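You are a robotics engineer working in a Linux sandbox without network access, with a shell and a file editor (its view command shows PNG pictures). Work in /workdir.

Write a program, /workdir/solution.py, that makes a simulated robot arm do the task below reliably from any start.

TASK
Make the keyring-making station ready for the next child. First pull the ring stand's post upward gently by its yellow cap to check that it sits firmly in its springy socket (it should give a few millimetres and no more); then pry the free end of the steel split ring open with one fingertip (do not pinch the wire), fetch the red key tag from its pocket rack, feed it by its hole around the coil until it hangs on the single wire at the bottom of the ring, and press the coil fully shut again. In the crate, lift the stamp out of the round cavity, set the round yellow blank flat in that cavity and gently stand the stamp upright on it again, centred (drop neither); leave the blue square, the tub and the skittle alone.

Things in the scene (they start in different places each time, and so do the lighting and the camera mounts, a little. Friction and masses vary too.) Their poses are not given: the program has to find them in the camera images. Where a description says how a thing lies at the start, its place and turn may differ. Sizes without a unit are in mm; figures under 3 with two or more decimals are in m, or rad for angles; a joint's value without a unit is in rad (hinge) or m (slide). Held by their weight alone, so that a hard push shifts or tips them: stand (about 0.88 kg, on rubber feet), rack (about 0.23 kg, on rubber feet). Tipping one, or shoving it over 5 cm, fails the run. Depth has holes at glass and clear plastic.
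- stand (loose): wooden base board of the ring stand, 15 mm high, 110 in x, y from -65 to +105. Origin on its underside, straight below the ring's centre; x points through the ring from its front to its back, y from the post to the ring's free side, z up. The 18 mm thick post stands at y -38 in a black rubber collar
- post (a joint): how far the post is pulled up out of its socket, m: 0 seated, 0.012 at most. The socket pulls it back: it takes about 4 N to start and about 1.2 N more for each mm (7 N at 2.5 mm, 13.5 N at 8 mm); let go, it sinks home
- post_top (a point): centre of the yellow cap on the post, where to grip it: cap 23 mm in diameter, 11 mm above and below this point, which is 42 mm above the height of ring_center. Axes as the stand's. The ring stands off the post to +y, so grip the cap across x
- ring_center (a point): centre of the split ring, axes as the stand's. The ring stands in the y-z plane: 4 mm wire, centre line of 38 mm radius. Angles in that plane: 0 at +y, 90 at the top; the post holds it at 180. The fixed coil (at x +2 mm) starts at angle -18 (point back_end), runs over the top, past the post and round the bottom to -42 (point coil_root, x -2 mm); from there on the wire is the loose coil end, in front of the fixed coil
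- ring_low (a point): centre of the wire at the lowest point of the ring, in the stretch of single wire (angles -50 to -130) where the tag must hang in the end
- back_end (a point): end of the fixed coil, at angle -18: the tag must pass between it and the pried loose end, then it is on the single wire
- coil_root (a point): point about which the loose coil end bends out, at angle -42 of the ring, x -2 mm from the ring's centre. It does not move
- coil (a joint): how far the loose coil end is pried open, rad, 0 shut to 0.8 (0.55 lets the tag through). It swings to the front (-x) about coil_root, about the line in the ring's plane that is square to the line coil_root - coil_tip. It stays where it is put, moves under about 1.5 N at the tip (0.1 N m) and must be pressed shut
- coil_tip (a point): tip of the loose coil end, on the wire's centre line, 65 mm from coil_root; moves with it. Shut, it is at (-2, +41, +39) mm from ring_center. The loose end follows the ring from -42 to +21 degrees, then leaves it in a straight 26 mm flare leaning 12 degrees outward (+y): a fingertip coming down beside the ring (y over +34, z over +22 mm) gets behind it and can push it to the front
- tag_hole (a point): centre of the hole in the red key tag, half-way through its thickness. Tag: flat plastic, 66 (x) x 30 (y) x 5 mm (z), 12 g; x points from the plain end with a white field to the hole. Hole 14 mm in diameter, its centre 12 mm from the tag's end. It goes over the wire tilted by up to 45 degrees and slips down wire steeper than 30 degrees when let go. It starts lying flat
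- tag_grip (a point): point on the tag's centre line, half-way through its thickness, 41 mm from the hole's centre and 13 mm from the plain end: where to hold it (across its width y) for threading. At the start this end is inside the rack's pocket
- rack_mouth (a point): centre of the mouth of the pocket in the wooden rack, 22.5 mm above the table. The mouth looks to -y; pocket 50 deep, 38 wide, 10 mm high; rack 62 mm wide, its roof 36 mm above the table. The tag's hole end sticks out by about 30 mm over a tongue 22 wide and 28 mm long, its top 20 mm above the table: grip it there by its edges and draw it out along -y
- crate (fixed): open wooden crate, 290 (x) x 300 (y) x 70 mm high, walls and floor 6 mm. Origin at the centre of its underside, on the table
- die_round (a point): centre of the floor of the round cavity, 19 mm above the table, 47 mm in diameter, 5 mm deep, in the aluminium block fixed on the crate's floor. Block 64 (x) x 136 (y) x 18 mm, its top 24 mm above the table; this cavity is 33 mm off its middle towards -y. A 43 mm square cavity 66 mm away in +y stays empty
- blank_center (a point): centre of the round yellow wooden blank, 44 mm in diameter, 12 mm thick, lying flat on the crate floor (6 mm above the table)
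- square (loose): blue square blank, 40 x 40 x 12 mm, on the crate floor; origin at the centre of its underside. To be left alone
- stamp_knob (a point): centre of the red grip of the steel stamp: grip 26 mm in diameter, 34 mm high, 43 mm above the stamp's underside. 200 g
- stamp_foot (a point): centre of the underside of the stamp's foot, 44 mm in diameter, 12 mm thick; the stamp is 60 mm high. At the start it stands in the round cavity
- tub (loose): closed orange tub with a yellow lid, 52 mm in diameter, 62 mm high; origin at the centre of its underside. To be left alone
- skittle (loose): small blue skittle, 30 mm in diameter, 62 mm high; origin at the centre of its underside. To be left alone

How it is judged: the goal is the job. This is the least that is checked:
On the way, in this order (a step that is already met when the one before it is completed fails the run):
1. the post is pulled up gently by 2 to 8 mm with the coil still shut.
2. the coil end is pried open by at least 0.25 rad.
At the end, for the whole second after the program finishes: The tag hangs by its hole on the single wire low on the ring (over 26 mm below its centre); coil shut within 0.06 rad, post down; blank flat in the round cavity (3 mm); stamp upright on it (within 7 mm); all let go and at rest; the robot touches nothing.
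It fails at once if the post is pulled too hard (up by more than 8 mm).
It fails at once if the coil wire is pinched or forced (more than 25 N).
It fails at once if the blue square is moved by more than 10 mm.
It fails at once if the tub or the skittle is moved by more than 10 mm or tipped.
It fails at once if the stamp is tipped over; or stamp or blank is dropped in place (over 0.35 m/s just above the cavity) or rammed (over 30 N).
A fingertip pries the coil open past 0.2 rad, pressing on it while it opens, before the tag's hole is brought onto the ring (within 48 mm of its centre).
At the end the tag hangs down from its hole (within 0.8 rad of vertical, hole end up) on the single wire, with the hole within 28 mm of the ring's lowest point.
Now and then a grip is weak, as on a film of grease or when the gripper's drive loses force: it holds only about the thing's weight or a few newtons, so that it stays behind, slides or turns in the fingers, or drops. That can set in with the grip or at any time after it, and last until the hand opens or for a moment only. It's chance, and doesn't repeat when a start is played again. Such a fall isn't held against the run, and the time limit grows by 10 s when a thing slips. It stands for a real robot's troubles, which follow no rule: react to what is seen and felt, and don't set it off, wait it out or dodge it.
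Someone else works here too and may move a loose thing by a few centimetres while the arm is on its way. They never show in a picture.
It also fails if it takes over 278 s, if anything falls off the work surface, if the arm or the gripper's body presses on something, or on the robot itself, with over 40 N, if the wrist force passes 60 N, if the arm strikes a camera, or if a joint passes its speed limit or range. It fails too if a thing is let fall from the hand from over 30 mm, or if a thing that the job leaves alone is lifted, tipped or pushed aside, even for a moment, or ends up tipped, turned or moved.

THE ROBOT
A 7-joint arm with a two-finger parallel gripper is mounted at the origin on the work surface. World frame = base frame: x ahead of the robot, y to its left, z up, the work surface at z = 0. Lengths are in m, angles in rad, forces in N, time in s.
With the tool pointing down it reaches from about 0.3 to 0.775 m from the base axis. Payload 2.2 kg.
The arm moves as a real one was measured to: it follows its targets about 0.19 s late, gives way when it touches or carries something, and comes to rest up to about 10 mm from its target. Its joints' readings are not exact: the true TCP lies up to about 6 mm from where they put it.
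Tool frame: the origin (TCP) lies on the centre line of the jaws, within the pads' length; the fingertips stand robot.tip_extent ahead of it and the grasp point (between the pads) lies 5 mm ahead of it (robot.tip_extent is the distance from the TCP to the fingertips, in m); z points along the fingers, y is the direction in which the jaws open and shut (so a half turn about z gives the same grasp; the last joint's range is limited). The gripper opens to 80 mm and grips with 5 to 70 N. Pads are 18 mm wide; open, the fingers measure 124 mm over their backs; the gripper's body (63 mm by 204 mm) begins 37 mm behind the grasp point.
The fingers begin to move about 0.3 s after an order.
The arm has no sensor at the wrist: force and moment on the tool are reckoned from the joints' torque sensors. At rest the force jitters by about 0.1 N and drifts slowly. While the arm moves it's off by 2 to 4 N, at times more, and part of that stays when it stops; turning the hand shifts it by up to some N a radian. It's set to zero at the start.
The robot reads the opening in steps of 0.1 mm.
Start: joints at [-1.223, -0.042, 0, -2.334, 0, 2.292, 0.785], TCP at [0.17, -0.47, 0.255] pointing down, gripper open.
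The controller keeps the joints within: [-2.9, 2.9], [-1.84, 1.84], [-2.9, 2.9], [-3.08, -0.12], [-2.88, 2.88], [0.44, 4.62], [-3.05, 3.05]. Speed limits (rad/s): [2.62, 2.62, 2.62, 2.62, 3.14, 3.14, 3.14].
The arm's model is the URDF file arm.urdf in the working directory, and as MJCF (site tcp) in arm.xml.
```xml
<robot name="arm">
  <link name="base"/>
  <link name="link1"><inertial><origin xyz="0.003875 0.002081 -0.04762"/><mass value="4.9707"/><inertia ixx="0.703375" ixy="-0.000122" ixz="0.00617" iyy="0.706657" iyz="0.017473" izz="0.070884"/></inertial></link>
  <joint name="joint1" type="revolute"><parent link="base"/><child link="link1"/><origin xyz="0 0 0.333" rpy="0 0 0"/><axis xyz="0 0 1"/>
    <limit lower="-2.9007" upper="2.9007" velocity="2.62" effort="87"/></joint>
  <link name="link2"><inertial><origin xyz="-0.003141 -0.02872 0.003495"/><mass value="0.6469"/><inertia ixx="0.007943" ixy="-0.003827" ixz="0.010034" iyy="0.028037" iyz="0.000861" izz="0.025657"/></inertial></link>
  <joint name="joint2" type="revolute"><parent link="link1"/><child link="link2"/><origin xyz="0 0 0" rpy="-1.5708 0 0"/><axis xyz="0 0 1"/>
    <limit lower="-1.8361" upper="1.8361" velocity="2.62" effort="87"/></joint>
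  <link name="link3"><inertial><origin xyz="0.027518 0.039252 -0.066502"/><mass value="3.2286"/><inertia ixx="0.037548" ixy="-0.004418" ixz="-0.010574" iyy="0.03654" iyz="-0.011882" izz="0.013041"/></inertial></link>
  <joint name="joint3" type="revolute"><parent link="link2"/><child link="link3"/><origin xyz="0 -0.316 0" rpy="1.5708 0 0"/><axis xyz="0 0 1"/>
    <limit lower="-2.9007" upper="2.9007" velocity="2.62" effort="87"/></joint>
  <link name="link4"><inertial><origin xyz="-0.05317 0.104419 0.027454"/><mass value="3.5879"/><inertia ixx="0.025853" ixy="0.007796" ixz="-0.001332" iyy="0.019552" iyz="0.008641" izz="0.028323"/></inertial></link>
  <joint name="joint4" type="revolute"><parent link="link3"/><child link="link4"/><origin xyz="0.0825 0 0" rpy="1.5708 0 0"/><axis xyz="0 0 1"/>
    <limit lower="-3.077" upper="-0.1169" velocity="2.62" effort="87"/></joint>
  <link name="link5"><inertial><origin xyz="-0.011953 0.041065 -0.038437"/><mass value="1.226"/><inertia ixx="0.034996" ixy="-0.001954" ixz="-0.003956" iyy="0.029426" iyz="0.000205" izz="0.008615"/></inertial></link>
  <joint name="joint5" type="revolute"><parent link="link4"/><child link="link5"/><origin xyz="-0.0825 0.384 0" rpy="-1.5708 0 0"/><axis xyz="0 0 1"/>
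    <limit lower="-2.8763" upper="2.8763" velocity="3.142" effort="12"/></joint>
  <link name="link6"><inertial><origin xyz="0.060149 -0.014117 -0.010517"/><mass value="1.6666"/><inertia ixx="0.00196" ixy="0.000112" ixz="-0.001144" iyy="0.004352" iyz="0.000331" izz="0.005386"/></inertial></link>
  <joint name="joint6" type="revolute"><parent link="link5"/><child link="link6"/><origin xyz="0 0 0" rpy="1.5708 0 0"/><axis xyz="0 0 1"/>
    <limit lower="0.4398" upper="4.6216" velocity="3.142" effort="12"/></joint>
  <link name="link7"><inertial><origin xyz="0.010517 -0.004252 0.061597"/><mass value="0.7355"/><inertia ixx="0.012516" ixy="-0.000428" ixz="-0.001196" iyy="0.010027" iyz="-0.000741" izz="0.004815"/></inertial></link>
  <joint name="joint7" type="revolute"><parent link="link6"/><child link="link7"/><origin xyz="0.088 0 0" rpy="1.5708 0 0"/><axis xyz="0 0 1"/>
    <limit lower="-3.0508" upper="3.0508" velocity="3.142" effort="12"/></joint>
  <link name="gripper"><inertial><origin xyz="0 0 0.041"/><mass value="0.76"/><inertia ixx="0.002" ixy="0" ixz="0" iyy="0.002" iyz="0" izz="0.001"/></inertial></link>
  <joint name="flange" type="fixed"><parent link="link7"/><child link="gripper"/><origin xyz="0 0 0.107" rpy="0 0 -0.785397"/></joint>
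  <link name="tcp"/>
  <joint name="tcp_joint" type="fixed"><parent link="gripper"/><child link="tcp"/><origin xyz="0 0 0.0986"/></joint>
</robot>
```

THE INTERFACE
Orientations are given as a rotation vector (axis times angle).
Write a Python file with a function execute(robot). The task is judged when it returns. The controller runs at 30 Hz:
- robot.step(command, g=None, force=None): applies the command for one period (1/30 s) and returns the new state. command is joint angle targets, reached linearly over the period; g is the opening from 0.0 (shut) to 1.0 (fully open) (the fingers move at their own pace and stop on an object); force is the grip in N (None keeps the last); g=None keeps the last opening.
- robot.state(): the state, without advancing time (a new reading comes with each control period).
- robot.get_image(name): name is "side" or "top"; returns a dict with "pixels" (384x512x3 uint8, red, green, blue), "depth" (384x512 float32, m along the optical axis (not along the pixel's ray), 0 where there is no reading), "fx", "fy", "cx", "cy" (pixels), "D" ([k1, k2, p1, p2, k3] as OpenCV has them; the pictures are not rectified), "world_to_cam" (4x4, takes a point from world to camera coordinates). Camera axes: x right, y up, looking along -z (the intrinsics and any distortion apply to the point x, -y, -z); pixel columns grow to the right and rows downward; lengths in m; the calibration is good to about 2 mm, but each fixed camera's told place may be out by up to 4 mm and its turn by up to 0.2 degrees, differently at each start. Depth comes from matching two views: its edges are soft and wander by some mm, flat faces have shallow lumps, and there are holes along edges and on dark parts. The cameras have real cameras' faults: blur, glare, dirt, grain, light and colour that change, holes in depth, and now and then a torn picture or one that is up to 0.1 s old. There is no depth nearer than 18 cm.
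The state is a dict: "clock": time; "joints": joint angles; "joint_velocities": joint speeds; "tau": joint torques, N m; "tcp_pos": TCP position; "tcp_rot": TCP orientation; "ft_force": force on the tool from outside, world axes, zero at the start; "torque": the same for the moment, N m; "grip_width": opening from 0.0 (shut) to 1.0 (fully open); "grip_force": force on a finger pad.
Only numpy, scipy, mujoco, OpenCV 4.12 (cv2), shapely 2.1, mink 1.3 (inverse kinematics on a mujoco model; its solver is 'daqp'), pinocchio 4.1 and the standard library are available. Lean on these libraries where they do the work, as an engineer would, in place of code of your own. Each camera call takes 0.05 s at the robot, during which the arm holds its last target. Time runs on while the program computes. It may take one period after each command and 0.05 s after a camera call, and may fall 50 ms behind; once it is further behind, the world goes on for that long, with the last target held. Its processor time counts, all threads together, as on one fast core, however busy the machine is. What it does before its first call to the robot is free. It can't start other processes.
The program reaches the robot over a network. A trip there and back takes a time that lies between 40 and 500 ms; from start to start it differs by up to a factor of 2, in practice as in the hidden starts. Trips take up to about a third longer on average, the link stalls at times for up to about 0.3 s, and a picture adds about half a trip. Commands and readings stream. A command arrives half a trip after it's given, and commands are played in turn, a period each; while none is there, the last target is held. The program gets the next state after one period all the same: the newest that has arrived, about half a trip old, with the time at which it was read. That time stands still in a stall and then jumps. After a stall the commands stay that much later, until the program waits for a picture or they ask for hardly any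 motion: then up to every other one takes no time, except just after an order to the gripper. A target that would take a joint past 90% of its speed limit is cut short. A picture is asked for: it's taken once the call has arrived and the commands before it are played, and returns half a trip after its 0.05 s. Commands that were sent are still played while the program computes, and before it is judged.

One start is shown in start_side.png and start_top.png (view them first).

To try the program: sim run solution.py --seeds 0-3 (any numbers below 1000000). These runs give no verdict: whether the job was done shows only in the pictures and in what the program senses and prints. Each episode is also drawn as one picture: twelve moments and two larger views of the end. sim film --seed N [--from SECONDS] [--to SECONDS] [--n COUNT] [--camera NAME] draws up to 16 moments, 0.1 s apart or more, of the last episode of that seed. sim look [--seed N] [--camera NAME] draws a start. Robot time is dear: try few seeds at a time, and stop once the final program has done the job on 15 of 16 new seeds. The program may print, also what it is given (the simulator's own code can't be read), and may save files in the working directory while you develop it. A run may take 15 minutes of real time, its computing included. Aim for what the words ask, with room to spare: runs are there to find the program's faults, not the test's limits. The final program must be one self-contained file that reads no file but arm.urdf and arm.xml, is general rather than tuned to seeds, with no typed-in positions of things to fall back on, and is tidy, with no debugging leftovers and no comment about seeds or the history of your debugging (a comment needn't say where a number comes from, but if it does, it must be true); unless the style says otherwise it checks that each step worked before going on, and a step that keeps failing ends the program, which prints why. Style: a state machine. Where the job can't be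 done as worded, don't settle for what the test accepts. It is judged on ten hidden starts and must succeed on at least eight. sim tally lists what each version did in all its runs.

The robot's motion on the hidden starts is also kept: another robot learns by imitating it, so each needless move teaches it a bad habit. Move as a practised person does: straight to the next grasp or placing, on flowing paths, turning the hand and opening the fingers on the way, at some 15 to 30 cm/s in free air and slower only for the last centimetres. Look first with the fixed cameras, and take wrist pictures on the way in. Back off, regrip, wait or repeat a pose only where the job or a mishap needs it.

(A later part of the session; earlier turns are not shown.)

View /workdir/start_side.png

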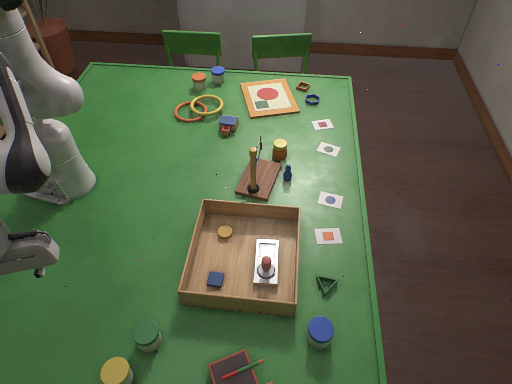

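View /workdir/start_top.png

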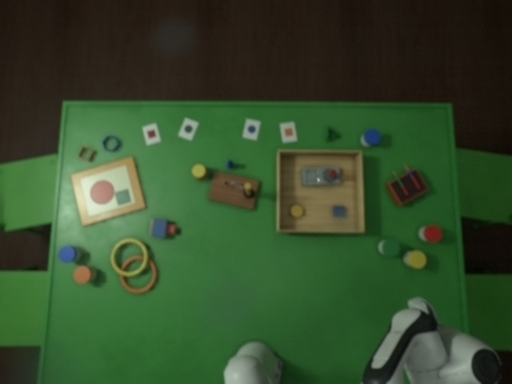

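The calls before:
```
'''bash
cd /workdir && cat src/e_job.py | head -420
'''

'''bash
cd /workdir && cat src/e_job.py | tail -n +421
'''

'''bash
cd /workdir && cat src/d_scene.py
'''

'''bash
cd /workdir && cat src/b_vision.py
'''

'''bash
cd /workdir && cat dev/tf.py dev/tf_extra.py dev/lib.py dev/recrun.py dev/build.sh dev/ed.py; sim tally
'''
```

```text

# ---------------------------------------------------------------- the job

FAST, BRISK, SLOW, CREEP = 0.27, 0.12, 0.045, 0.02
TRIES = 6
COIL_OPEN_ENOUGH, COIL_SHUT = 0.66, 0.045
DRAWN_OUT = 47 * MM  # from the rack's mouth to the tag's hole; much further and the tag tips off the tongue
TAG_LOAD = ((0, 0, 6), (50, 15, 14))
RIM_GRIP = 8.5 * MM  # height on the blank's rim about which it turns between the pads

# The tag's way onto the ring: shift of its hole from the wire along the tag (mm), then its pitch,
# yaw and roll (degrees), at each distance along the wire from the tip (mm).
FEED = {0: (0, 44, 0, 0), 26: (0, 44, 0, 0), 38: (0, 46, 0, 0), 50: (-1.5, 47, 0, 2), 57: (-3, 47, 0, 10),
        66: (-0.6, 43, -22, 14), 76: (0, 40, -36, 12)}
BEFORE_TIP = -18


def feed_pose(distance, coil):
    """The tag's pose in the ring's frame; a negative distance is before the wire's tip."""
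    loose = coil_swing(coil)(LOOSE_END)
    lead_in = loose[0] + (loose[0] - loose[1]) / norm(loose[0] - loose[1]) * 0.05
    wire = np.vstack([lead_in, loose, ring_points(np.arange(-50, -91, -10), -2 * MM)])
    along = np.r_[0, np.cumsum(np.linalg.norm(np.diff(wire, axis=0), axis=1))] / MM - 50
    shift, pitch, yaw, roll = (np.interp(distance, list(FEED), column) for column in zip(*FEED.values()))
    R = Rotation.from_euler('ZYX', (yaw, -pitch, -roll), degrees=True).as_matrix()
    return Pose([np.interp(distance, along, column) for column in wire.T], R) @ Pose(shift * MM * X)


def heading(bearing):
    return np.array([np.cos(bearing), np.sin(bearing), 0])


def leaning(point, bearing, lean):
    """Tool pose whose wrist leans towards `bearing`, with the jaws level."""
    return tool_pose(point, bearing, turn(np.cross(Z, heading(bearing)), lean))


def corner_grasp(point, bearing, lean):
    """A leaning grasp that has the pads' lowest corners at about `point`."""
    cos, sin = np.cos(lean), np.sin(lean)
    middle = point + 9 * MM * ((cos + sin) * Z - (cos - sin) * min(1, 2 * lean) * heading(bearing))
    return leaning(middle, bearing, lean) @ Pose(-GRASP * Z)


class Job:
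    """The states.  Each returns the next one, or raises a Setback."""

    def __init__(self, robot, model):
        self.arm = Arm(robot, model)
        self.scene = Scene(robot, self.arm)
        self.post_checked = self.blank_laid = False
        self.tag_grip = None  # the tag's pose in the tool frame, while it is held
        self.offset_at_ring = self.arm.offset

    def run(self):
        state, tries = self.survey, Counter()
        while state is not None:
            name = state.__name__
            tries[name] += 1
            if tries[name] > TRIES:
                print(f'Giving up: {name} has been tried {TRIES} times.')
                return
            try:
                state = state()
            except Setback as setback:
                print(f'{self.arm.state["clock"]:.0f} s, {name}: {setback}')
                state = setback.then or state
        print('The station is ready.')

    # -- moves that the states share

    def nearer_way_round(self, *poses):
        """The poses as they are, or all with the hand half turned, whichever turns the wrist less."""
        def turning(option):
            angles = [self.arm.joints_for(pose, ELBOW_UP)[6] for pose in option]
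            now = self.arm.reference.q[6]
            return np.abs(np.diff([now, *angles, now])).sum() + 10 * (np.abs(angles).max() > 2.5)
        return min(poses, [pose @ Pose(R=turn(Z, np.pi)) for pose in poses], key=turning)

    def travel(self, goal, first=(), elbow=ELBOW_UP, until=None):
        """Goes through the legs `first` and on to `goal`, in an arc that is no higher than it has to be."""
        arm, points = self.arm, self.scene.obstacles()
        start = first[-1][0] if first else arm.aim()
        a, b = to_coordinates(start), to_coordinates(goal)
        points = points[np.all(np.abs(points - (start.p + goal.p) / 2) < np.abs(goal.p - start.p) / 2 + 0.2, 1)]
        hand = max(arm.opening, arm.width()), TAG_LOAD if self.tag_grip else None
        ends = [arm.aim(), *[pose for pose, _ in first], goal]
        room_at_ends = clearance(ends, points, *hand) - 3 * MM
        heights = [height for height in np.arange(0.11, 0.27, 0.03) if height > min(a[2], b[2])]
        arcs = []
        for height, share in [(0, 0.3), *product(heights, (0.25, 0))]:
            knots = np.array([a + share * (b - a), b - share * (b - a), b])
            knots[:2, 2] = np.maximum(knots[:2, 2], height)
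            path = arm.plan([*first, *[(from_coordinates(knot), FAST) for knot in knots]], elbow)
            poses = [from_coordinates(point).moved(arm.offset) for point in path[::3]]
            distances = cdist([pose.p for pose in poses], [pose.p for pose in ends])
            needed = np.minimum((room_at_ends + 0.15 * distances).min(1), 0.025)
            arcs.append((np.min(clearance(poses, points, *hand) - needed), path))
            if arcs[-1][0] > 0:
                break
        print('arc', len(arcs), np.round([arc[0] / MM for arc in arcs]))
        return arm.follow(max(arcs, key=lambda arc: arc[0])[1], until)

    def hover(self, pose, area, first=()):
        """Goes to an upright pose just above a thing and sights the hand; returns the picture."""
        self.travel(pose, first)
        self.arm.wait(0.1)
        side, = self.scene.look(area, 'side')
        self.scene.sight_hand(side)
        return side

    def draw_back(self):
        """Goes towards the arm's base and across, where the arm hides nothing of its work."""
        now = self.arm.aim()
        self.travel(tool_pose((0.33, -0.1 * np.sign(now.p[1]), 0.25), np.pi / 2), [(now @ Pose(-0.04 * Z), BRISK)])
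        self.arm.wait(0.2)

    def descend(self, pose, then):
        """Lowers the open hand round a thing, unless a finger meets something on the way."""
        arm = self.arm
        start = arm.aim()

        def touching():
            return arm.pad_force() > 1
        legs = (pose.moved(min(0.012, start.p[2] - pose.p[2]) * Z), 2 * SLOW), (pose, SLOW)
        if arm.move(*legs, until=touching) or arm.settle(until=touching):
            arm.move((start, BRISK))
            raise Setback('a finger met something on the way down', then)

    def grasp(self, what, width, force, then):
        """Closes on something `width` wide, and opens again if it is not between the fingers."""
        opening = self.arm.opening
        self.arm.grip(width - 12 * MM, force)
        self.arm.wait_for_fingers()
        if not self.holds(width):
            self.release(opening)
            raise Setback(f'the {what} is not between the fingers', then)

    def holds(self, width):
        return abs(self.arm.width() - width) < 3 * MM

    def release(self, opening):
        arm = self.arm
        arm.grip(opening)
        free = min(max(arm.width() + 2 * MM, opening - 20 * MM), opening - MM)
        arm.wait(2, lambda: arm.width() > free)

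    def at_ring(self, x, y, tip_z):
        """Upright tool pose with the jaws across the ring's plane, from the fingertips' place in its frame."""
        stand = self.scene.stand
        return tool_pose(stand((x, y, tip_z + TIP)), stand.yaw + np.pi / 2)

    def hover_at_ring(self, pose):
        side = self.hover(pose.moved(0.04 * Z), 'ring')
        self.offset_at_ring = self.arm.offset
        self.check_stand(side)

    def check_stand(self, side):
        if self.scene.has_moved(side, placed(self.scene.stand, BOARD + POST)):
            raise Setback('the stand has been moved', self.review_ring)

    # -- looking

    def survey(self):
        scene = self.scene
        with scene.survey(None) as views:
            scene.find_stand(*views)
            scene.find_rack(*views)
            scene.find_die(*views)
            scene.find_blank(*views)
        return self.pull_post

    def review_ring(self):
        """After a mishap, sees how things stand at the ring and goes on from there."""
        scene = self.scene
        self.arm.offset = self.offset_at_ring
        self.draw_back()
        with scene.survey('ring') as (side, top):
            scene.find_stand(side, top)
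            if self.post_checked:
                scene.coil = scene.sight_coil(side, np.arange(0.75, 0, -0.18))
            if self.tag_grip:
                return self.bring_tag if scene.coil > COIL_OPEN_ENOUGH else self.put_tag_down
            scene.find_rack(side, top)
            drawn = scene.hole_out > HOLE_OUT
            scene.tag = scene.find_loose_tag(side, top) if drawn else None
            if drawn and scene.tag is None and not scene.tag_missing_from_ring(side):
                return self.shut_coil
        if not self.post_checked:
            return self.pull_post
        return self.fetch_tag() if scene.coil > COIL_OPEN_ENOUGH else self.pry_coil

    def fetch_tag(self):
        """The state that fetches the tag from where it was last seen."""
        scene = self.scene
        if scene.tag is not None:
            x, y, z = scene.rack.inv()(scene.tag.p)
            if abs(x) > 8 * MM or not -56 * MM < y < 0 or z < 14 * MM:
                return self.pick_tag_up
            scene.hole_out = -y
        return self.draw_tag

    def review_crate(self):
        """After a mishap, sees how things stand in the crate and goes on from there."""
        scene = self.scene
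        self.draw_back()
        with scene.survey('crate') as views:
            covered = flat_distance(scene.blank.p, scene.die.p) < 8 * MM
            scene.find_stamp(*views, covered)
            if scene.stamp.p[2] < BLOCK_TOP + 3 * MM:
                scene.find_blank(*views)
        self.blank_laid &= flat_distance(scene.blank.p, scene.die.p) < 3.5 * MM
        if not self.blank_laid:
            return self.park_stamp if scene.over_block(scene.stamp.p, 20) else self.lay_blank
        return self.replace_stamp if flat_distance(scene.stamp.p, scene.die.p) > 3 * MM else None

    # -- the ring

    def pull_post(self):
        arm, scene = self.arm, self.scene
        arm.grip(44 * MM)
        grasp = self.at_ring(*CAP[:2], CAP[2] - 8 * MM)
        self.hover_at_ring(grasp)
        self.descend(grasp, self.review_ring)
        with arm.yielding(X, Y, Z):
            self.grasp('cap', CAP_DIAMETER, 60, self.review_ring)
        lift, force = 3.2 * MM, 7.8
        start, seated = arm.aim(), arm.tool().p[2]
        # The stand's weight acts beside the post: bear its moment, too, so that the board stays level.
        pull = wrench(force * Z, scene.stand.R @ mm(0, 45, 0))
        with arm.yielding(Z):
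            if not arm.move((start.moved(lift * Z), 0.003), push=pull,
                            until=lambda: arm.slipping() or arm.tool().p[2] > seated + 7 * MM):
                arm.come_to_rest()
            rise = arm.tool().p[2] - seated
            arm.move((start, 0.007), push=NO_PUSH, ease=0.3)
            arm.come_to_rest()
        slid = arm.tool().p[2] - seated
        slipped = arm.slipping() or (rise > 4.8 * MM and slid > 0.8 * MM)
        self.release(44 * MM)
        if slipped:
            raise Setback('the cap has slipped')
        if not 2.5 * MM < rise < 7 * MM:
            raise Setback(f'the post gives {rise / MM:.1f} mm, not a few')
        print(f'The post gives {rise / MM:.1f} mm at about {force:.0f} N.')
        self.post_checked = True
        return self.pry_coil

    def pry_coil(self):
        """With the ring between the open fingers, the back finger's tip draws the flare to the front."""
        arm, scene = self.arm, self.scene
        opening = 44 * MM
        arm.grip(opening)
        arc = [coil_swing(angle)(COIL_ROOT + (COIL_TIP - COIL_ROOT) * 0.86 + mm(2, 3.5, 0))
               for angle in np.linspace(max(scene.coil, 0), COIL_OPEN, 9)]

        def fingertip_at(point):
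            return self.at_ring(point[0] - opening / 2, *point[1:])
        start = fingertip_at(arc[0] + max(opening / 2 + arc[0][0], 12 * MM) * X)
        if abs(scene.stand.inv()(arm.aim().p)[0]) > 0.005 or arm.aim().p[2] > start.p[2] + 0.01:
            self.hover_at_ring(start)
        arm.move((start, BRISK), (fingertip_at(arc[0] + 4 * MM * X), SLOW))
        arm.move(*[(fingertip_at(point), 0.03) for point in arc])
        arm.settle(patience=0.8)
        end = fingertip_at(arc[-1])
        arm.move((end.moved(scene.stand.R @ mm(5, 0, 8)), SLOW), (end.moved(scene.stand.R @ mm(5, 0, 45)), BRISK))
        side, = scene.look('ring', 'side')
        scene.coil = scene.sight_coil(side, (0.76, 0.55), behind=scene.hand())
        if scene.coil < COIL_OPEN_ENOUGH:
            raise Setback('the coil is not open far enough', self.review_ring)
        return self.fetch_tag()

    def draw_tag(self):
        """Draws the tag out by its hole end as far as the tongue will carry it."""
        arm, scene = self.arm, self.scene
        arm.grip(46 * MM)
        outward = -scene.rack.R[:, 1]
        point = scene.rack(tag_in_rack(HOLE_OUT).p) + (TIP - GRASP - 3 * MM) * Z
        tall = scene.obstacles()
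        tall = tall[tall[:, 2] > 0.045]
        # The hand rolls a little if its body would come down on something beside the rack.
        options = [tool_pose(point, scene.rack.yaw + np.pi / 2, turn(outward, roll)) @ Pose(-GRASP * Z)
                   for roll in np.radians([0, 3, -3, 6, -6])]
        grasp = max(options, key=lambda pose: min(8 * MM, *clearance(
            [pose.moved(shift * outward) for shift in mm(-5, 10, 25, 40)], tall, 46 * MM)))
        if scene.has_moved(self.hover(grasp.moved(0.035 * Z), 'ring'), placed(scene.rack, RACK + RACK_ROOF)):
            raise Setback('the rack has been moved', self.review_ring)
        self.descend(grasp, self.review_ring)
        if scene.hole_out < DRAWN_OUT - 5 * MM:
            self.grasp('tag', TAG_WIDTH, 20, self.review_ring)
            arm.move((grasp.moved((DRAWN_OUT - scene.hole_out) * outward), SLOW))
            arm.settle()
            scene.hole_out, came = DRAWN_OUT, self.holds(TAG_WIDTH)
            self.release(44 * MM)
            if not came:
                raise Setback('the tag has stayed behind', self.review_ring)
        return self.take_tag

    def take_tag(self):
        """Slides the fingers back towards the tag's plain end, takes it there and brings it to the ring."""
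        arm, scene = self.arm, self.scene
        outward = -scene.rack.R[:, 1]
        grasp = arm.aim().moved((scene.rack.inv()(arm.aim().p)[1] + 13.5 * MM) * outward)
        arm.move((grasp, SLOW))
        arm.settle()
        self.grasp('tag', TAG_WIDTH, 40, self.review_ring)
        self.hold_tag(scene.rack @ tag_in_rack(scene.hole_out - 2 * MM))
        out = grasp.moved(0.032 * outward)
        try:
            return self.bring_tag([(out, 0.08), (out.moved(0.025 * Z), BRISK)])
        except Setback as setback:
            if arm.aim().p[2] > grasp.p[2] + 3 * MM:
                raise
            arm.move((grasp, SLOW))
            self.let_tag_go()
            raise Setback(setback) from None

    def pick_tag_up(self):
        """Takes the tag from where it has fallen.  If it cannot be taken well there, it is first put down elsewhere."""
        arm, scene = self.arm, self.scene
        arm.grip(46 * MM)
        tag, points = scene.tag, scene.obstacles()
        options = []
        for lean, along, end in product(np.radians([0, 25, 45]), mm(-36, -20, -46, 0), (np.pi, 0)):
            fingers = [tag((along + x, y, 0)) for x in mm(-9, 9) for y in mm(-28, 28)]
            tips = max(*map(scene.level_near_ring, fingers), tag.p[2] - 7 * MM) + 1.5 * MM
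            grasp = corner_grasp(np.r_[tag((along, 0, 0))[:2], tips], tag.yaw + end, lean)
            way_in = [grasp @ Pose(-back * Z) for back in mm(0, 20, 40)]
            options.append((min(8 * MM, *clearance(way_in, points, 46 * MM)), grasp))
            if options[-1][0] == 8 * MM and arm.can_take(grasp):
                break
        else:
            raise Setback('there is no room for the hand at the tag', self.review_ring)
        grasp, = self.nearer_way_round(grasp)
        self.travel(grasp @ Pose(-0.04 * Z))
        self.descend(grasp, self.review_ring)
        self.grasp('tag', TAG_WIDTH, 40, self.review_ring)
        self.hold_tag(tag)
        levels = [scene.level_near_ring(tag((x, y, 0))) for x in mm(-54, 12) for y in mm(-28, 28)]
        lift = [(grasp @ Pose(-0.04 * Z), BRISK)]
        if lean == 0 and along == -36 * MM and np.ptp(levels) == 0:
            return self.bring_tag(lift)
        arm.move(*lift)
        return self.put_tag_down

    def hold_tag(self, tag):
        """Notes how the tag is held, now that the pads have centred it and squared it up."""
        grip = self.arm.tool().inv() @ tag
        self.tag_grip = tool_pose((grip.p[0], 0, min(grip.p[2], TIP - 2 * MM)), np.pi * (grip.R[0, 0] < 0))

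    def let_tag_go(self):
        self.tag_grip = None
        self.release(46 * MM)

    def put_tag_down(self):
        """Lays the tag flat on a free part of the table, however it hangs in the fingers."""
        arm, scene = self.arm, self.scene
        arm.offset = self.offset_at_ring
        spot = tool_pose(np.r_[scene.free_spot(arm.aim().p), TIP + 2 * MM], np.pi / 2)

        def lost():
            return not self.holds(TAG_WIDTH)
        trailing = (spot @ self.tag_grip).R[:, 0] * (1, 1, 0)
        if not self.travel(spot.moved(0.03 * trailing + 0.055 * Z), until=lost):
            arm.grip(arm.opening, 5)
            arm.move((spot.moved(0.005 * trailing + 0.008 * Z), 2 * SLOW), (spot, SLOW), until=lost)
        self.let_tag_go()
        return self.review_ring

    def holding_tag_at(self, distance):
        return self.scene.stand @ feed_pose(distance, self.scene.coil) @ self.tag_grip.inv()

    def bring_tag(self, first=()):
        """Brings the tag's hole before the wire's tip.  The elbow swings out, or the wrist would lie straight."""
        arm = self.arm
        if self.travel(self.holding_tag_at(BEFORE_TIP), first, ELBOW_OUT, arm.slipping) or arm.settle(1.5 * MM, until=arm.slipping):
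            raise Setback('the tag is slipping', self.put_tag_down)
        return self.aim_tag

    def aim_tag(self):
        """Sights the tag and the wire together, and lines the hole up with the tip."""
        arm, scene = self.arm, self.scene
        side, top = scene.look('ring', 'side', 'top')
        self.check_stand(side)
        shift, grip, match = scene.sight_held_tag([side, top], self.tag_grip)
        print('tag', shift / MM, grip.p / MM, grip.R[2, 0], match)
        if match < 0.25 or abs(grip.R[2, 0]) > 0.25 or norm(grip.p[:2]) < 21 * MM:
            raise Setback('the tag does not sit well in the fingers', self.put_tag_down)
        arm.offset, self.tag_grip = arm.offset + shift, grip
        in_front = tag_shape(arm.tool() @ grip, side.eye) + scene.hand()
        stand, match = scene.refine([side, top], stand_shape(scene.coil), scene.stand, (0.003, 0.003, 0.03), in_front, blurs=(0.7, 0, 0))
        print('stand', (stand.p - scene.stand.p) / MM, stand.yaw - scene.stand.yaw, match)
        scene.stand = stand
        scene.coil = scene.sight_coil(side, (scene.coil,), front=in_front)
        if scene.coil < COIL_OPEN_ENOUGH - 0.04:
            raise Setback('the coil is no longer open far enough', self.put_tag_down)
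        arm.move((self.holding_tag_at(-9), SLOW))
        arm.settle()
        return self.thread_tag

    def thread_tag(self):
        """Feeds the tag round the coil to the single wire and lowers it until the wire bears it."""
        arm, scene = self.arm, self.scene
        way = {distance: self.holding_tag_at(distance) for distance in range(-4, 77, 4)}
        start, free = arm.tool(), arm.force()

        def stopped():
            entering = norm(arm.tool().p - start.p) < 0.022
            struck = (free - arm.force(3)) @ start.R[:, 2] > 4
            return (entering and (struck or arm.slipping())) or arm.held_back(6 * MM)
        with arm.yielding(X, Y, Z):
            hangs = not arm.move(*[(pose, 0.035 if 4 < distance < 45 else CREEP) for distance, pose in way.items()],
                                 until=stopped, ease=0.3)
            if hangs:
                down = -(way[76] @ self.tag_grip).R[:, 0]

                def borne():
                    return arm.error[:3] @ down > 2 * MM
                arm.move((way[76].moved(0.012 * down), 0.015), until=borne, ease=0.2)
                hangs = arm.wait(0.6, borne) or arm.slipping()
```

```text
            if not hangs:
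                reached = min(way, key=lambda distance: norm(way[distance].p - arm.aim().p))
                arm.move(*[(way[distance], SLOW) for distance in range(reached, -5, -4)],
                         (self.holding_tag_at(BEFORE_TIP), SLOW))
        if not hangs:
            arm.settle()
            raise Setback('the tag has not gone onto the wire', self.put_tag_down if arm.slipping() else self.aim_tag)
        slipped = arm.slipping()
        arm.relax()
        self.let_tag_go()
        if slipped:
            raise Setback('the tag has slipped on the wire', self.review_ring)
        arm.move((arm.aim() @ Pose(-0.03 * Z), SLOW))
        arm.grip(MAX_OPENING)
        arm.offset = self.offset_at_ring
        start = self.pad_on_coil(scene.coil, 9 * MM)
        arm.move((start.moved(scene.stand.R @ mm(0, 40, 10)), BRISK), (start, BRISK), elbow=ELBOW_UP)
        return self.shut_coil

    def pad_on_coil(self, angle, gap=0.0):
        """Pose in which the front finger of the wide-open hand stands `gap` before the coil's tip."""
        x, y, z = coil_swing(angle)(COIL_TIP)
        return self.at_ring(x - 2 * MM - gap + MAX_OPENING / 2, y, z - 8 * MM)

    def shut_coil(self):
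        """With the ring between the wide-open fingers, the front finger's pad presses the tip home."""
        arm, scene = self.arm, self.scene
        start = self.pad_on_coil(scene.coil, 9 * MM)
        if norm(arm.aim().p - start.p) > MM:
            arm.grip(MAX_OPENING)
            self.hover_at_ring(start)
            self.descend(start, self.review_ring)
        arc = [(self.pad_on_coil(angle), 0.035) for angle in np.arange(scene.coil, 0.08, -0.08)]
        arm.move(*arc, (self.pad_on_coil(0, -3 * MM), 0.018), until=lambda: arm.held_back(8 * MM))
        arm.come_to_rest()
        clear = self.pad_on_coil(0, 10 * MM)
        arm.move((clear, SLOW), (clear.moved(0.04 * Z), BRISK))
        side, = scene.look('ring', 'side')
        scene.coil = scene.sight_coil(side, (0.0, 0.2), behind=scene.hand())
        if scene.tag_missing_from_ring(side):
            raise Setback('the tag does not hang at the bottom of the ring', self.review_ring)
        if scene.coil > COIL_SHUT:
            raise Setback('the coil is not shut')
        return self.park_stamp

    # -- the crate

    def crate_obstacles(self):
        scene = self.scene
        corners = (CRATE_HALF - 6 * MM) * [(1, 1), (1, -1), (-1, -1), (-1, 1), (1, 1)]
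        outline = np.vstack([np.linspace(a, b, 36) for a, b in zip(corners, corners[1:])])
        walls = np.vstack([np.column_stack([outline, np.full(len(outline), z)]) for z in mm(70, 55, 40)])
        points = [scene.crate(walls), scene.square(cylinder(56, (18,)))]
        if not scene.over_block(scene.stamp.p, 20):
            points.append(scene.stamp(np.vstack([cylinder(44, (12,), n=8), cylinder(26, (36, 60), n=8)])))
        return np.vstack(points)

    def plan_take(self, points):
        """Grasp on the blank's rim.  The hand is too long to stand upright this low between the walls, so it leans."""
        scene = self.scene
        if not scene.over_block(scene.blank.p, 0):
            points = np.vstack([points, scene.die(box(np.linspace(-32, 32, 5), np.linspace(-35, 101, 9), (24,)))])
        inward = scene.crate.p - scene.blank.p
        turns = degrees_range(-60, 61, 3)
        bearings = np.arctan2(inward[1], inward[0]) + turns
        plans = []
        for lean in degrees_range(18, 59, 4):
            takes = [corner_grasp(scene.blank.p + 5 * MM * Z, bearing, lean) for bearing in bearings]
            room = clearance(takes, points, 60 * MM)
            for i in np.argsort(MM * np.abs(turns) - np.minimum(room, 8 * MM))[:8]:
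                if room[i] > 0 and self.arm.can_take(takes[i]):
                    plans.append((room[i], takes[i], bearings[i], lean))
                    break
            if plans and plans[-1][0] > 6 * MM:
                break
        if not plans:
            raise Setback('there is no room for the hand at the blank', self.review_crate)
        return max(plans, key=lambda plan: plan[0])[1:]

    def plan_blank(self):
        """Tool poses for taking the blank and for laying it, and the angle at which it comes down."""
        scene, points = self.scene, self.crate_obstacles()
        take, bearing, lean = self.plan_take(points)
        from_rim = Pose(-take.inv()(scene.blank.p + RIM_GRIP * Z))
        turns = degrees_range(-132, 133, 6)
        for tilt in np.arange(np.radians(16), lean + 0.05, np.radians(4)):
            lays = [leaning(scene.die.p + (CAVITY_FLOOR + RIM_GRIP) * Z, bearing + angle, lean - tilt) @ from_rim
                    for angle in turns]
            room = clearance(lays, points, 56 * MM)
            for i in np.argsort(3 * MM * np.abs(turns) - np.minimum(room, 12 * MM)):
                if room[i] > 7 * MM and self.arm.can_take(lays[i]):
                    print('blank', np.degrees([lean, tilt, bearing, turns[i]]), room[i])
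                    return *self.nearer_way_round(take, lays[i]), -heading(bearing + turns[i]), tilt
        raise Setback('there is no room for the hand at the cavity', self.review_crate)

    def parking_place(self):
        """The nearest place on the crate's floor where the stamp is out of the way."""
        scene = self.scene
        take, lay, *_ = self.plan_blank()
        spots = scene.crate(box(range(-85, 86, 10), range(-110, 111, 10), (6,)))
        outside_block = np.abs(scene.die.inv()(spots)[:, :2] - mm(0, 33)) - mm(32, 68)
        carry = np.linspace(scene.blank.p, scene.die.p, 12)[:, :2]
        room = np.min([np.linalg.norm(np.maximum(outside_block, 0), axis=1) - 22 * MM,
                       np.linalg.norm(spots[:, :2] - scene.square.p[:2], axis=1) - 54 * MM,
                       np.linalg.norm(spots[:, None, :2] - carry, axis=2).min(1) - 48 * MM], 0)
        stamp = np.vstack([cylinder(44, (12,), n=8), cylinder(26, (36, 60), n=8)])
        for i in np.flatnonzero(room > 0):
            room[i] = min(room[i], clearance([take, lay], spots[i] + stamp, 60 * MM).min())
        best = np.argmax(np.minimum(room, 16 * MM) - 0.02 * np.linalg.norm(spots - scene.die.p, axis=1))
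        print('park', room[best], scene.crate.inv()(spots[best]))
        if room[best] < 2 * MM:
            raise Setback('there is no place to stand the stamp', self.review_crate)
        return spots[best]

    def way_up(self):
        """The first leg of a move from low in the crate, if the hand is there."""
        now = self.arm.aim()
        return [(now.moved(0.04 * Z), BRISK)] if now.p[2] < 0.09 else []

    def move_stamp(self, place):
        """Carries the stamp, low down, and stands it with its foot at `place`.  Returns how much higher it stands."""
        arm, scene = self.arm, self.scene
        arm.grip(50 * MM)
        grasp = tool_pose(scene.stamp.p + (KNOB_HEIGHT + 7 * MM) * Z, scene.crate.yaw + np.pi / 2)
        if not scene.stamp_is_at([self.hover(grasp.moved(0.042 * Z), 'crate', self.way_up())], scene.stamp):
            raise Setback('the stamp has been moved', self.review_crate)
        self.descend(grasp, self.review_crate)
        self.grasp('stamp', KNOB_DIAMETER, 40, self.review_crate)
        goal = grasp.moved(place - scene.stamp.p)
        height = max(grasp.p[2], goal.p[2], grasp.p[2] + BLOCK_TOP - scene.stamp.p[2]) + 10 * MM
        above = [Pose((*pose.p[:2], height), pose.R) for pose in (grasp, goal)]
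        arm.move((grasp.moved(0.001 * Z), CREEP), push=wrench(STAMP_WEIGHT * Z), ease=0.15)
        if (arm.move((above[0], SLOW), (above[1], 0.16), (goal.moved(0.009 * Z), BRISK), until=arm.slipping, ease=0.4)
                or arm.settle(until=arm.slipping)):
            # Down at once if it is over either end, or else at the lower one, where nothing is in its way.
            now = arm.aim()
            goal = min(grasp, goal, key=lambda pose: pose.p[2] - (flat_distance(pose.p, now.p) < 8 * MM))
            if self.holds(KNOB_DIAMETER):
                arm.move((Pose((*goal.p[:2], now.p[2]), goal.R), BRISK), ease=0.2)
        with arm.yielding(Z):
            near = goal.moved(min(0.005, arm.aim().p[2] - goal.p[2]) * Z)
            arm.move((near, SLOW), (goal.moved(-0.003 * Z), CREEP), push=NO_PUSH,
                     until=lambda: not self.holds(KNOB_DIAMETER) or arm.held_back(6 * MM))
            arm.come_to_rest()
        higher, slipped = arm.tool().p[2] - goal.p[2], arm.slipping()
        print('stamp down', higher / MM)
        arm.relax()
        self.release(50 * MM)
        if slipped:
            raise Setback('the stamp has slipped', None if goal is grasp else self.review_crate)
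        scene.stamp = Pose(place + higher * Z)
        return higher

    def park_stamp(self):
        self.move_stamp(self.parking_place())
        return self.lay_blank

    def lay_blank(self):
        """Lays the blank edge first: its low edge is slid home against the cavity's wall, then it is pressed flat."""
        arm, scene = self.arm, self.scene
        take, lay, low_side, tilt = self.plan_blank()
        arm.grip(60 * MM)
        self.travel(take.moved(0.06 * Z), self.way_up())
        if not scene.is_at(scene.look('crate', 'side', 'top'), BLANK, scene.blank, 'blank', YELLOW):
            raise Setback('the blank has been moved', self.review_crate)
        self.descend(take, self.review_crate)
        self.grasp('blank', BLANK_DIAMETER, 7, self.review_crate)
        lay = lay @ take.inv() @ arm.tool()
        # Where the low edge meets the cavity's floor and wall, from the pose `lay`.
        radius, cos, sin = BLANK_DIAMETER / 2, np.cos(tilt), np.sin(tilt)
        floor = radius * sin + RIM_GRIP * (cos - 1)
        wall = CAVITY_DIAMETER / 2 - (BLOCK_TOP - CAVITY_FLOOR) * sin / cos - radius * cos + RIM_GRIP * sin

        def at(along, up):
            return lay.moved(along * low_side + up * Z)

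        def lost():
            return arm.slipping() and (flat_distance(arm.aim().p, take.p) < 0.01 or not self.holds(BLANK_DIAMETER))
        short = wall - 7 * MM
        if arm.move((take.moved(0.045 * Z), BRISK), (at(short, floor + 0.035), 0.18), (at(short, floor + 0.01), BRISK),
                    elbow=ELBOW_UP, until=lost):
            if self.holds(BLANK_DIAMETER):
                arm.move((take, 2 * SLOW), until=lambda: not self.holds(BLANK_DIAMETER))
            self.release(60 * MM)
            raise Setback('the blank has slipped', None if flat_distance(arm.aim().p, take.p) < 0.01 else self.review_crate)
        with arm.yielding(Z):
            arm.move((at(short, floor - 1.5 * MM), CREEP), ease=0.3)
        with arm.yielding(X, Y, Z):
            arm.move((at(wall + 3 * MM, floor - 1.5 * MM), CREEP), ease=0.3)
            arm.move((at(4 * MM, -3 * MM), 0.012), (at(0, -3 * MM), CREEP), push=wrench(-3 * Z), ease=0.3)
            arm.come_to_rest()
        print('blank down', (arm.tool().p - lay.p) / MM, arm.reference.q)
        doubtful = arm.slipping() or arm.tool().p[2] > lay.p[2] + 4 * MM
        arm.relax()
        self.release(56 * MM)
        scene.blank, self.blank_laid = scene.die.moved(CAVITY_FLOOR * Z), True
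        if doubtful:
            raise Setback('the blank may not lie in the cavity', self.review_crate)
        return self.replace_stamp

    def replace_stamp(self):
        arm, scene = self.arm, self.scene
        place = scene.die.moved((CAVITY_FLOOR + BLANK_THICKNESS) * Z)
        if self.move_stamp(place.p) > 1.8 * MM:
            scene.blank, self.blank_laid = scene.blank.moved(3 * MM * Z), False
            raise Setback('the stamp stands too high, so the blank is not flat', self.park_stamp)
        arm.move((arm.aim().moved(0.06 * Z), BRISK))
        if not scene.stamp_is_at(scene.look('crate', 'side'), place):
            raise Setback('the stamp does not stand centred on the blank', self.review_crate)
        return None


def execute(robot):
    folder = os.path.dirname(os.path.abspath(globals().get('__file__', 'solution.py')))
    Job(robot, mujoco.MjModel.from_xml_path(os.path.join(folder, 'arm.xml'))).run()
```

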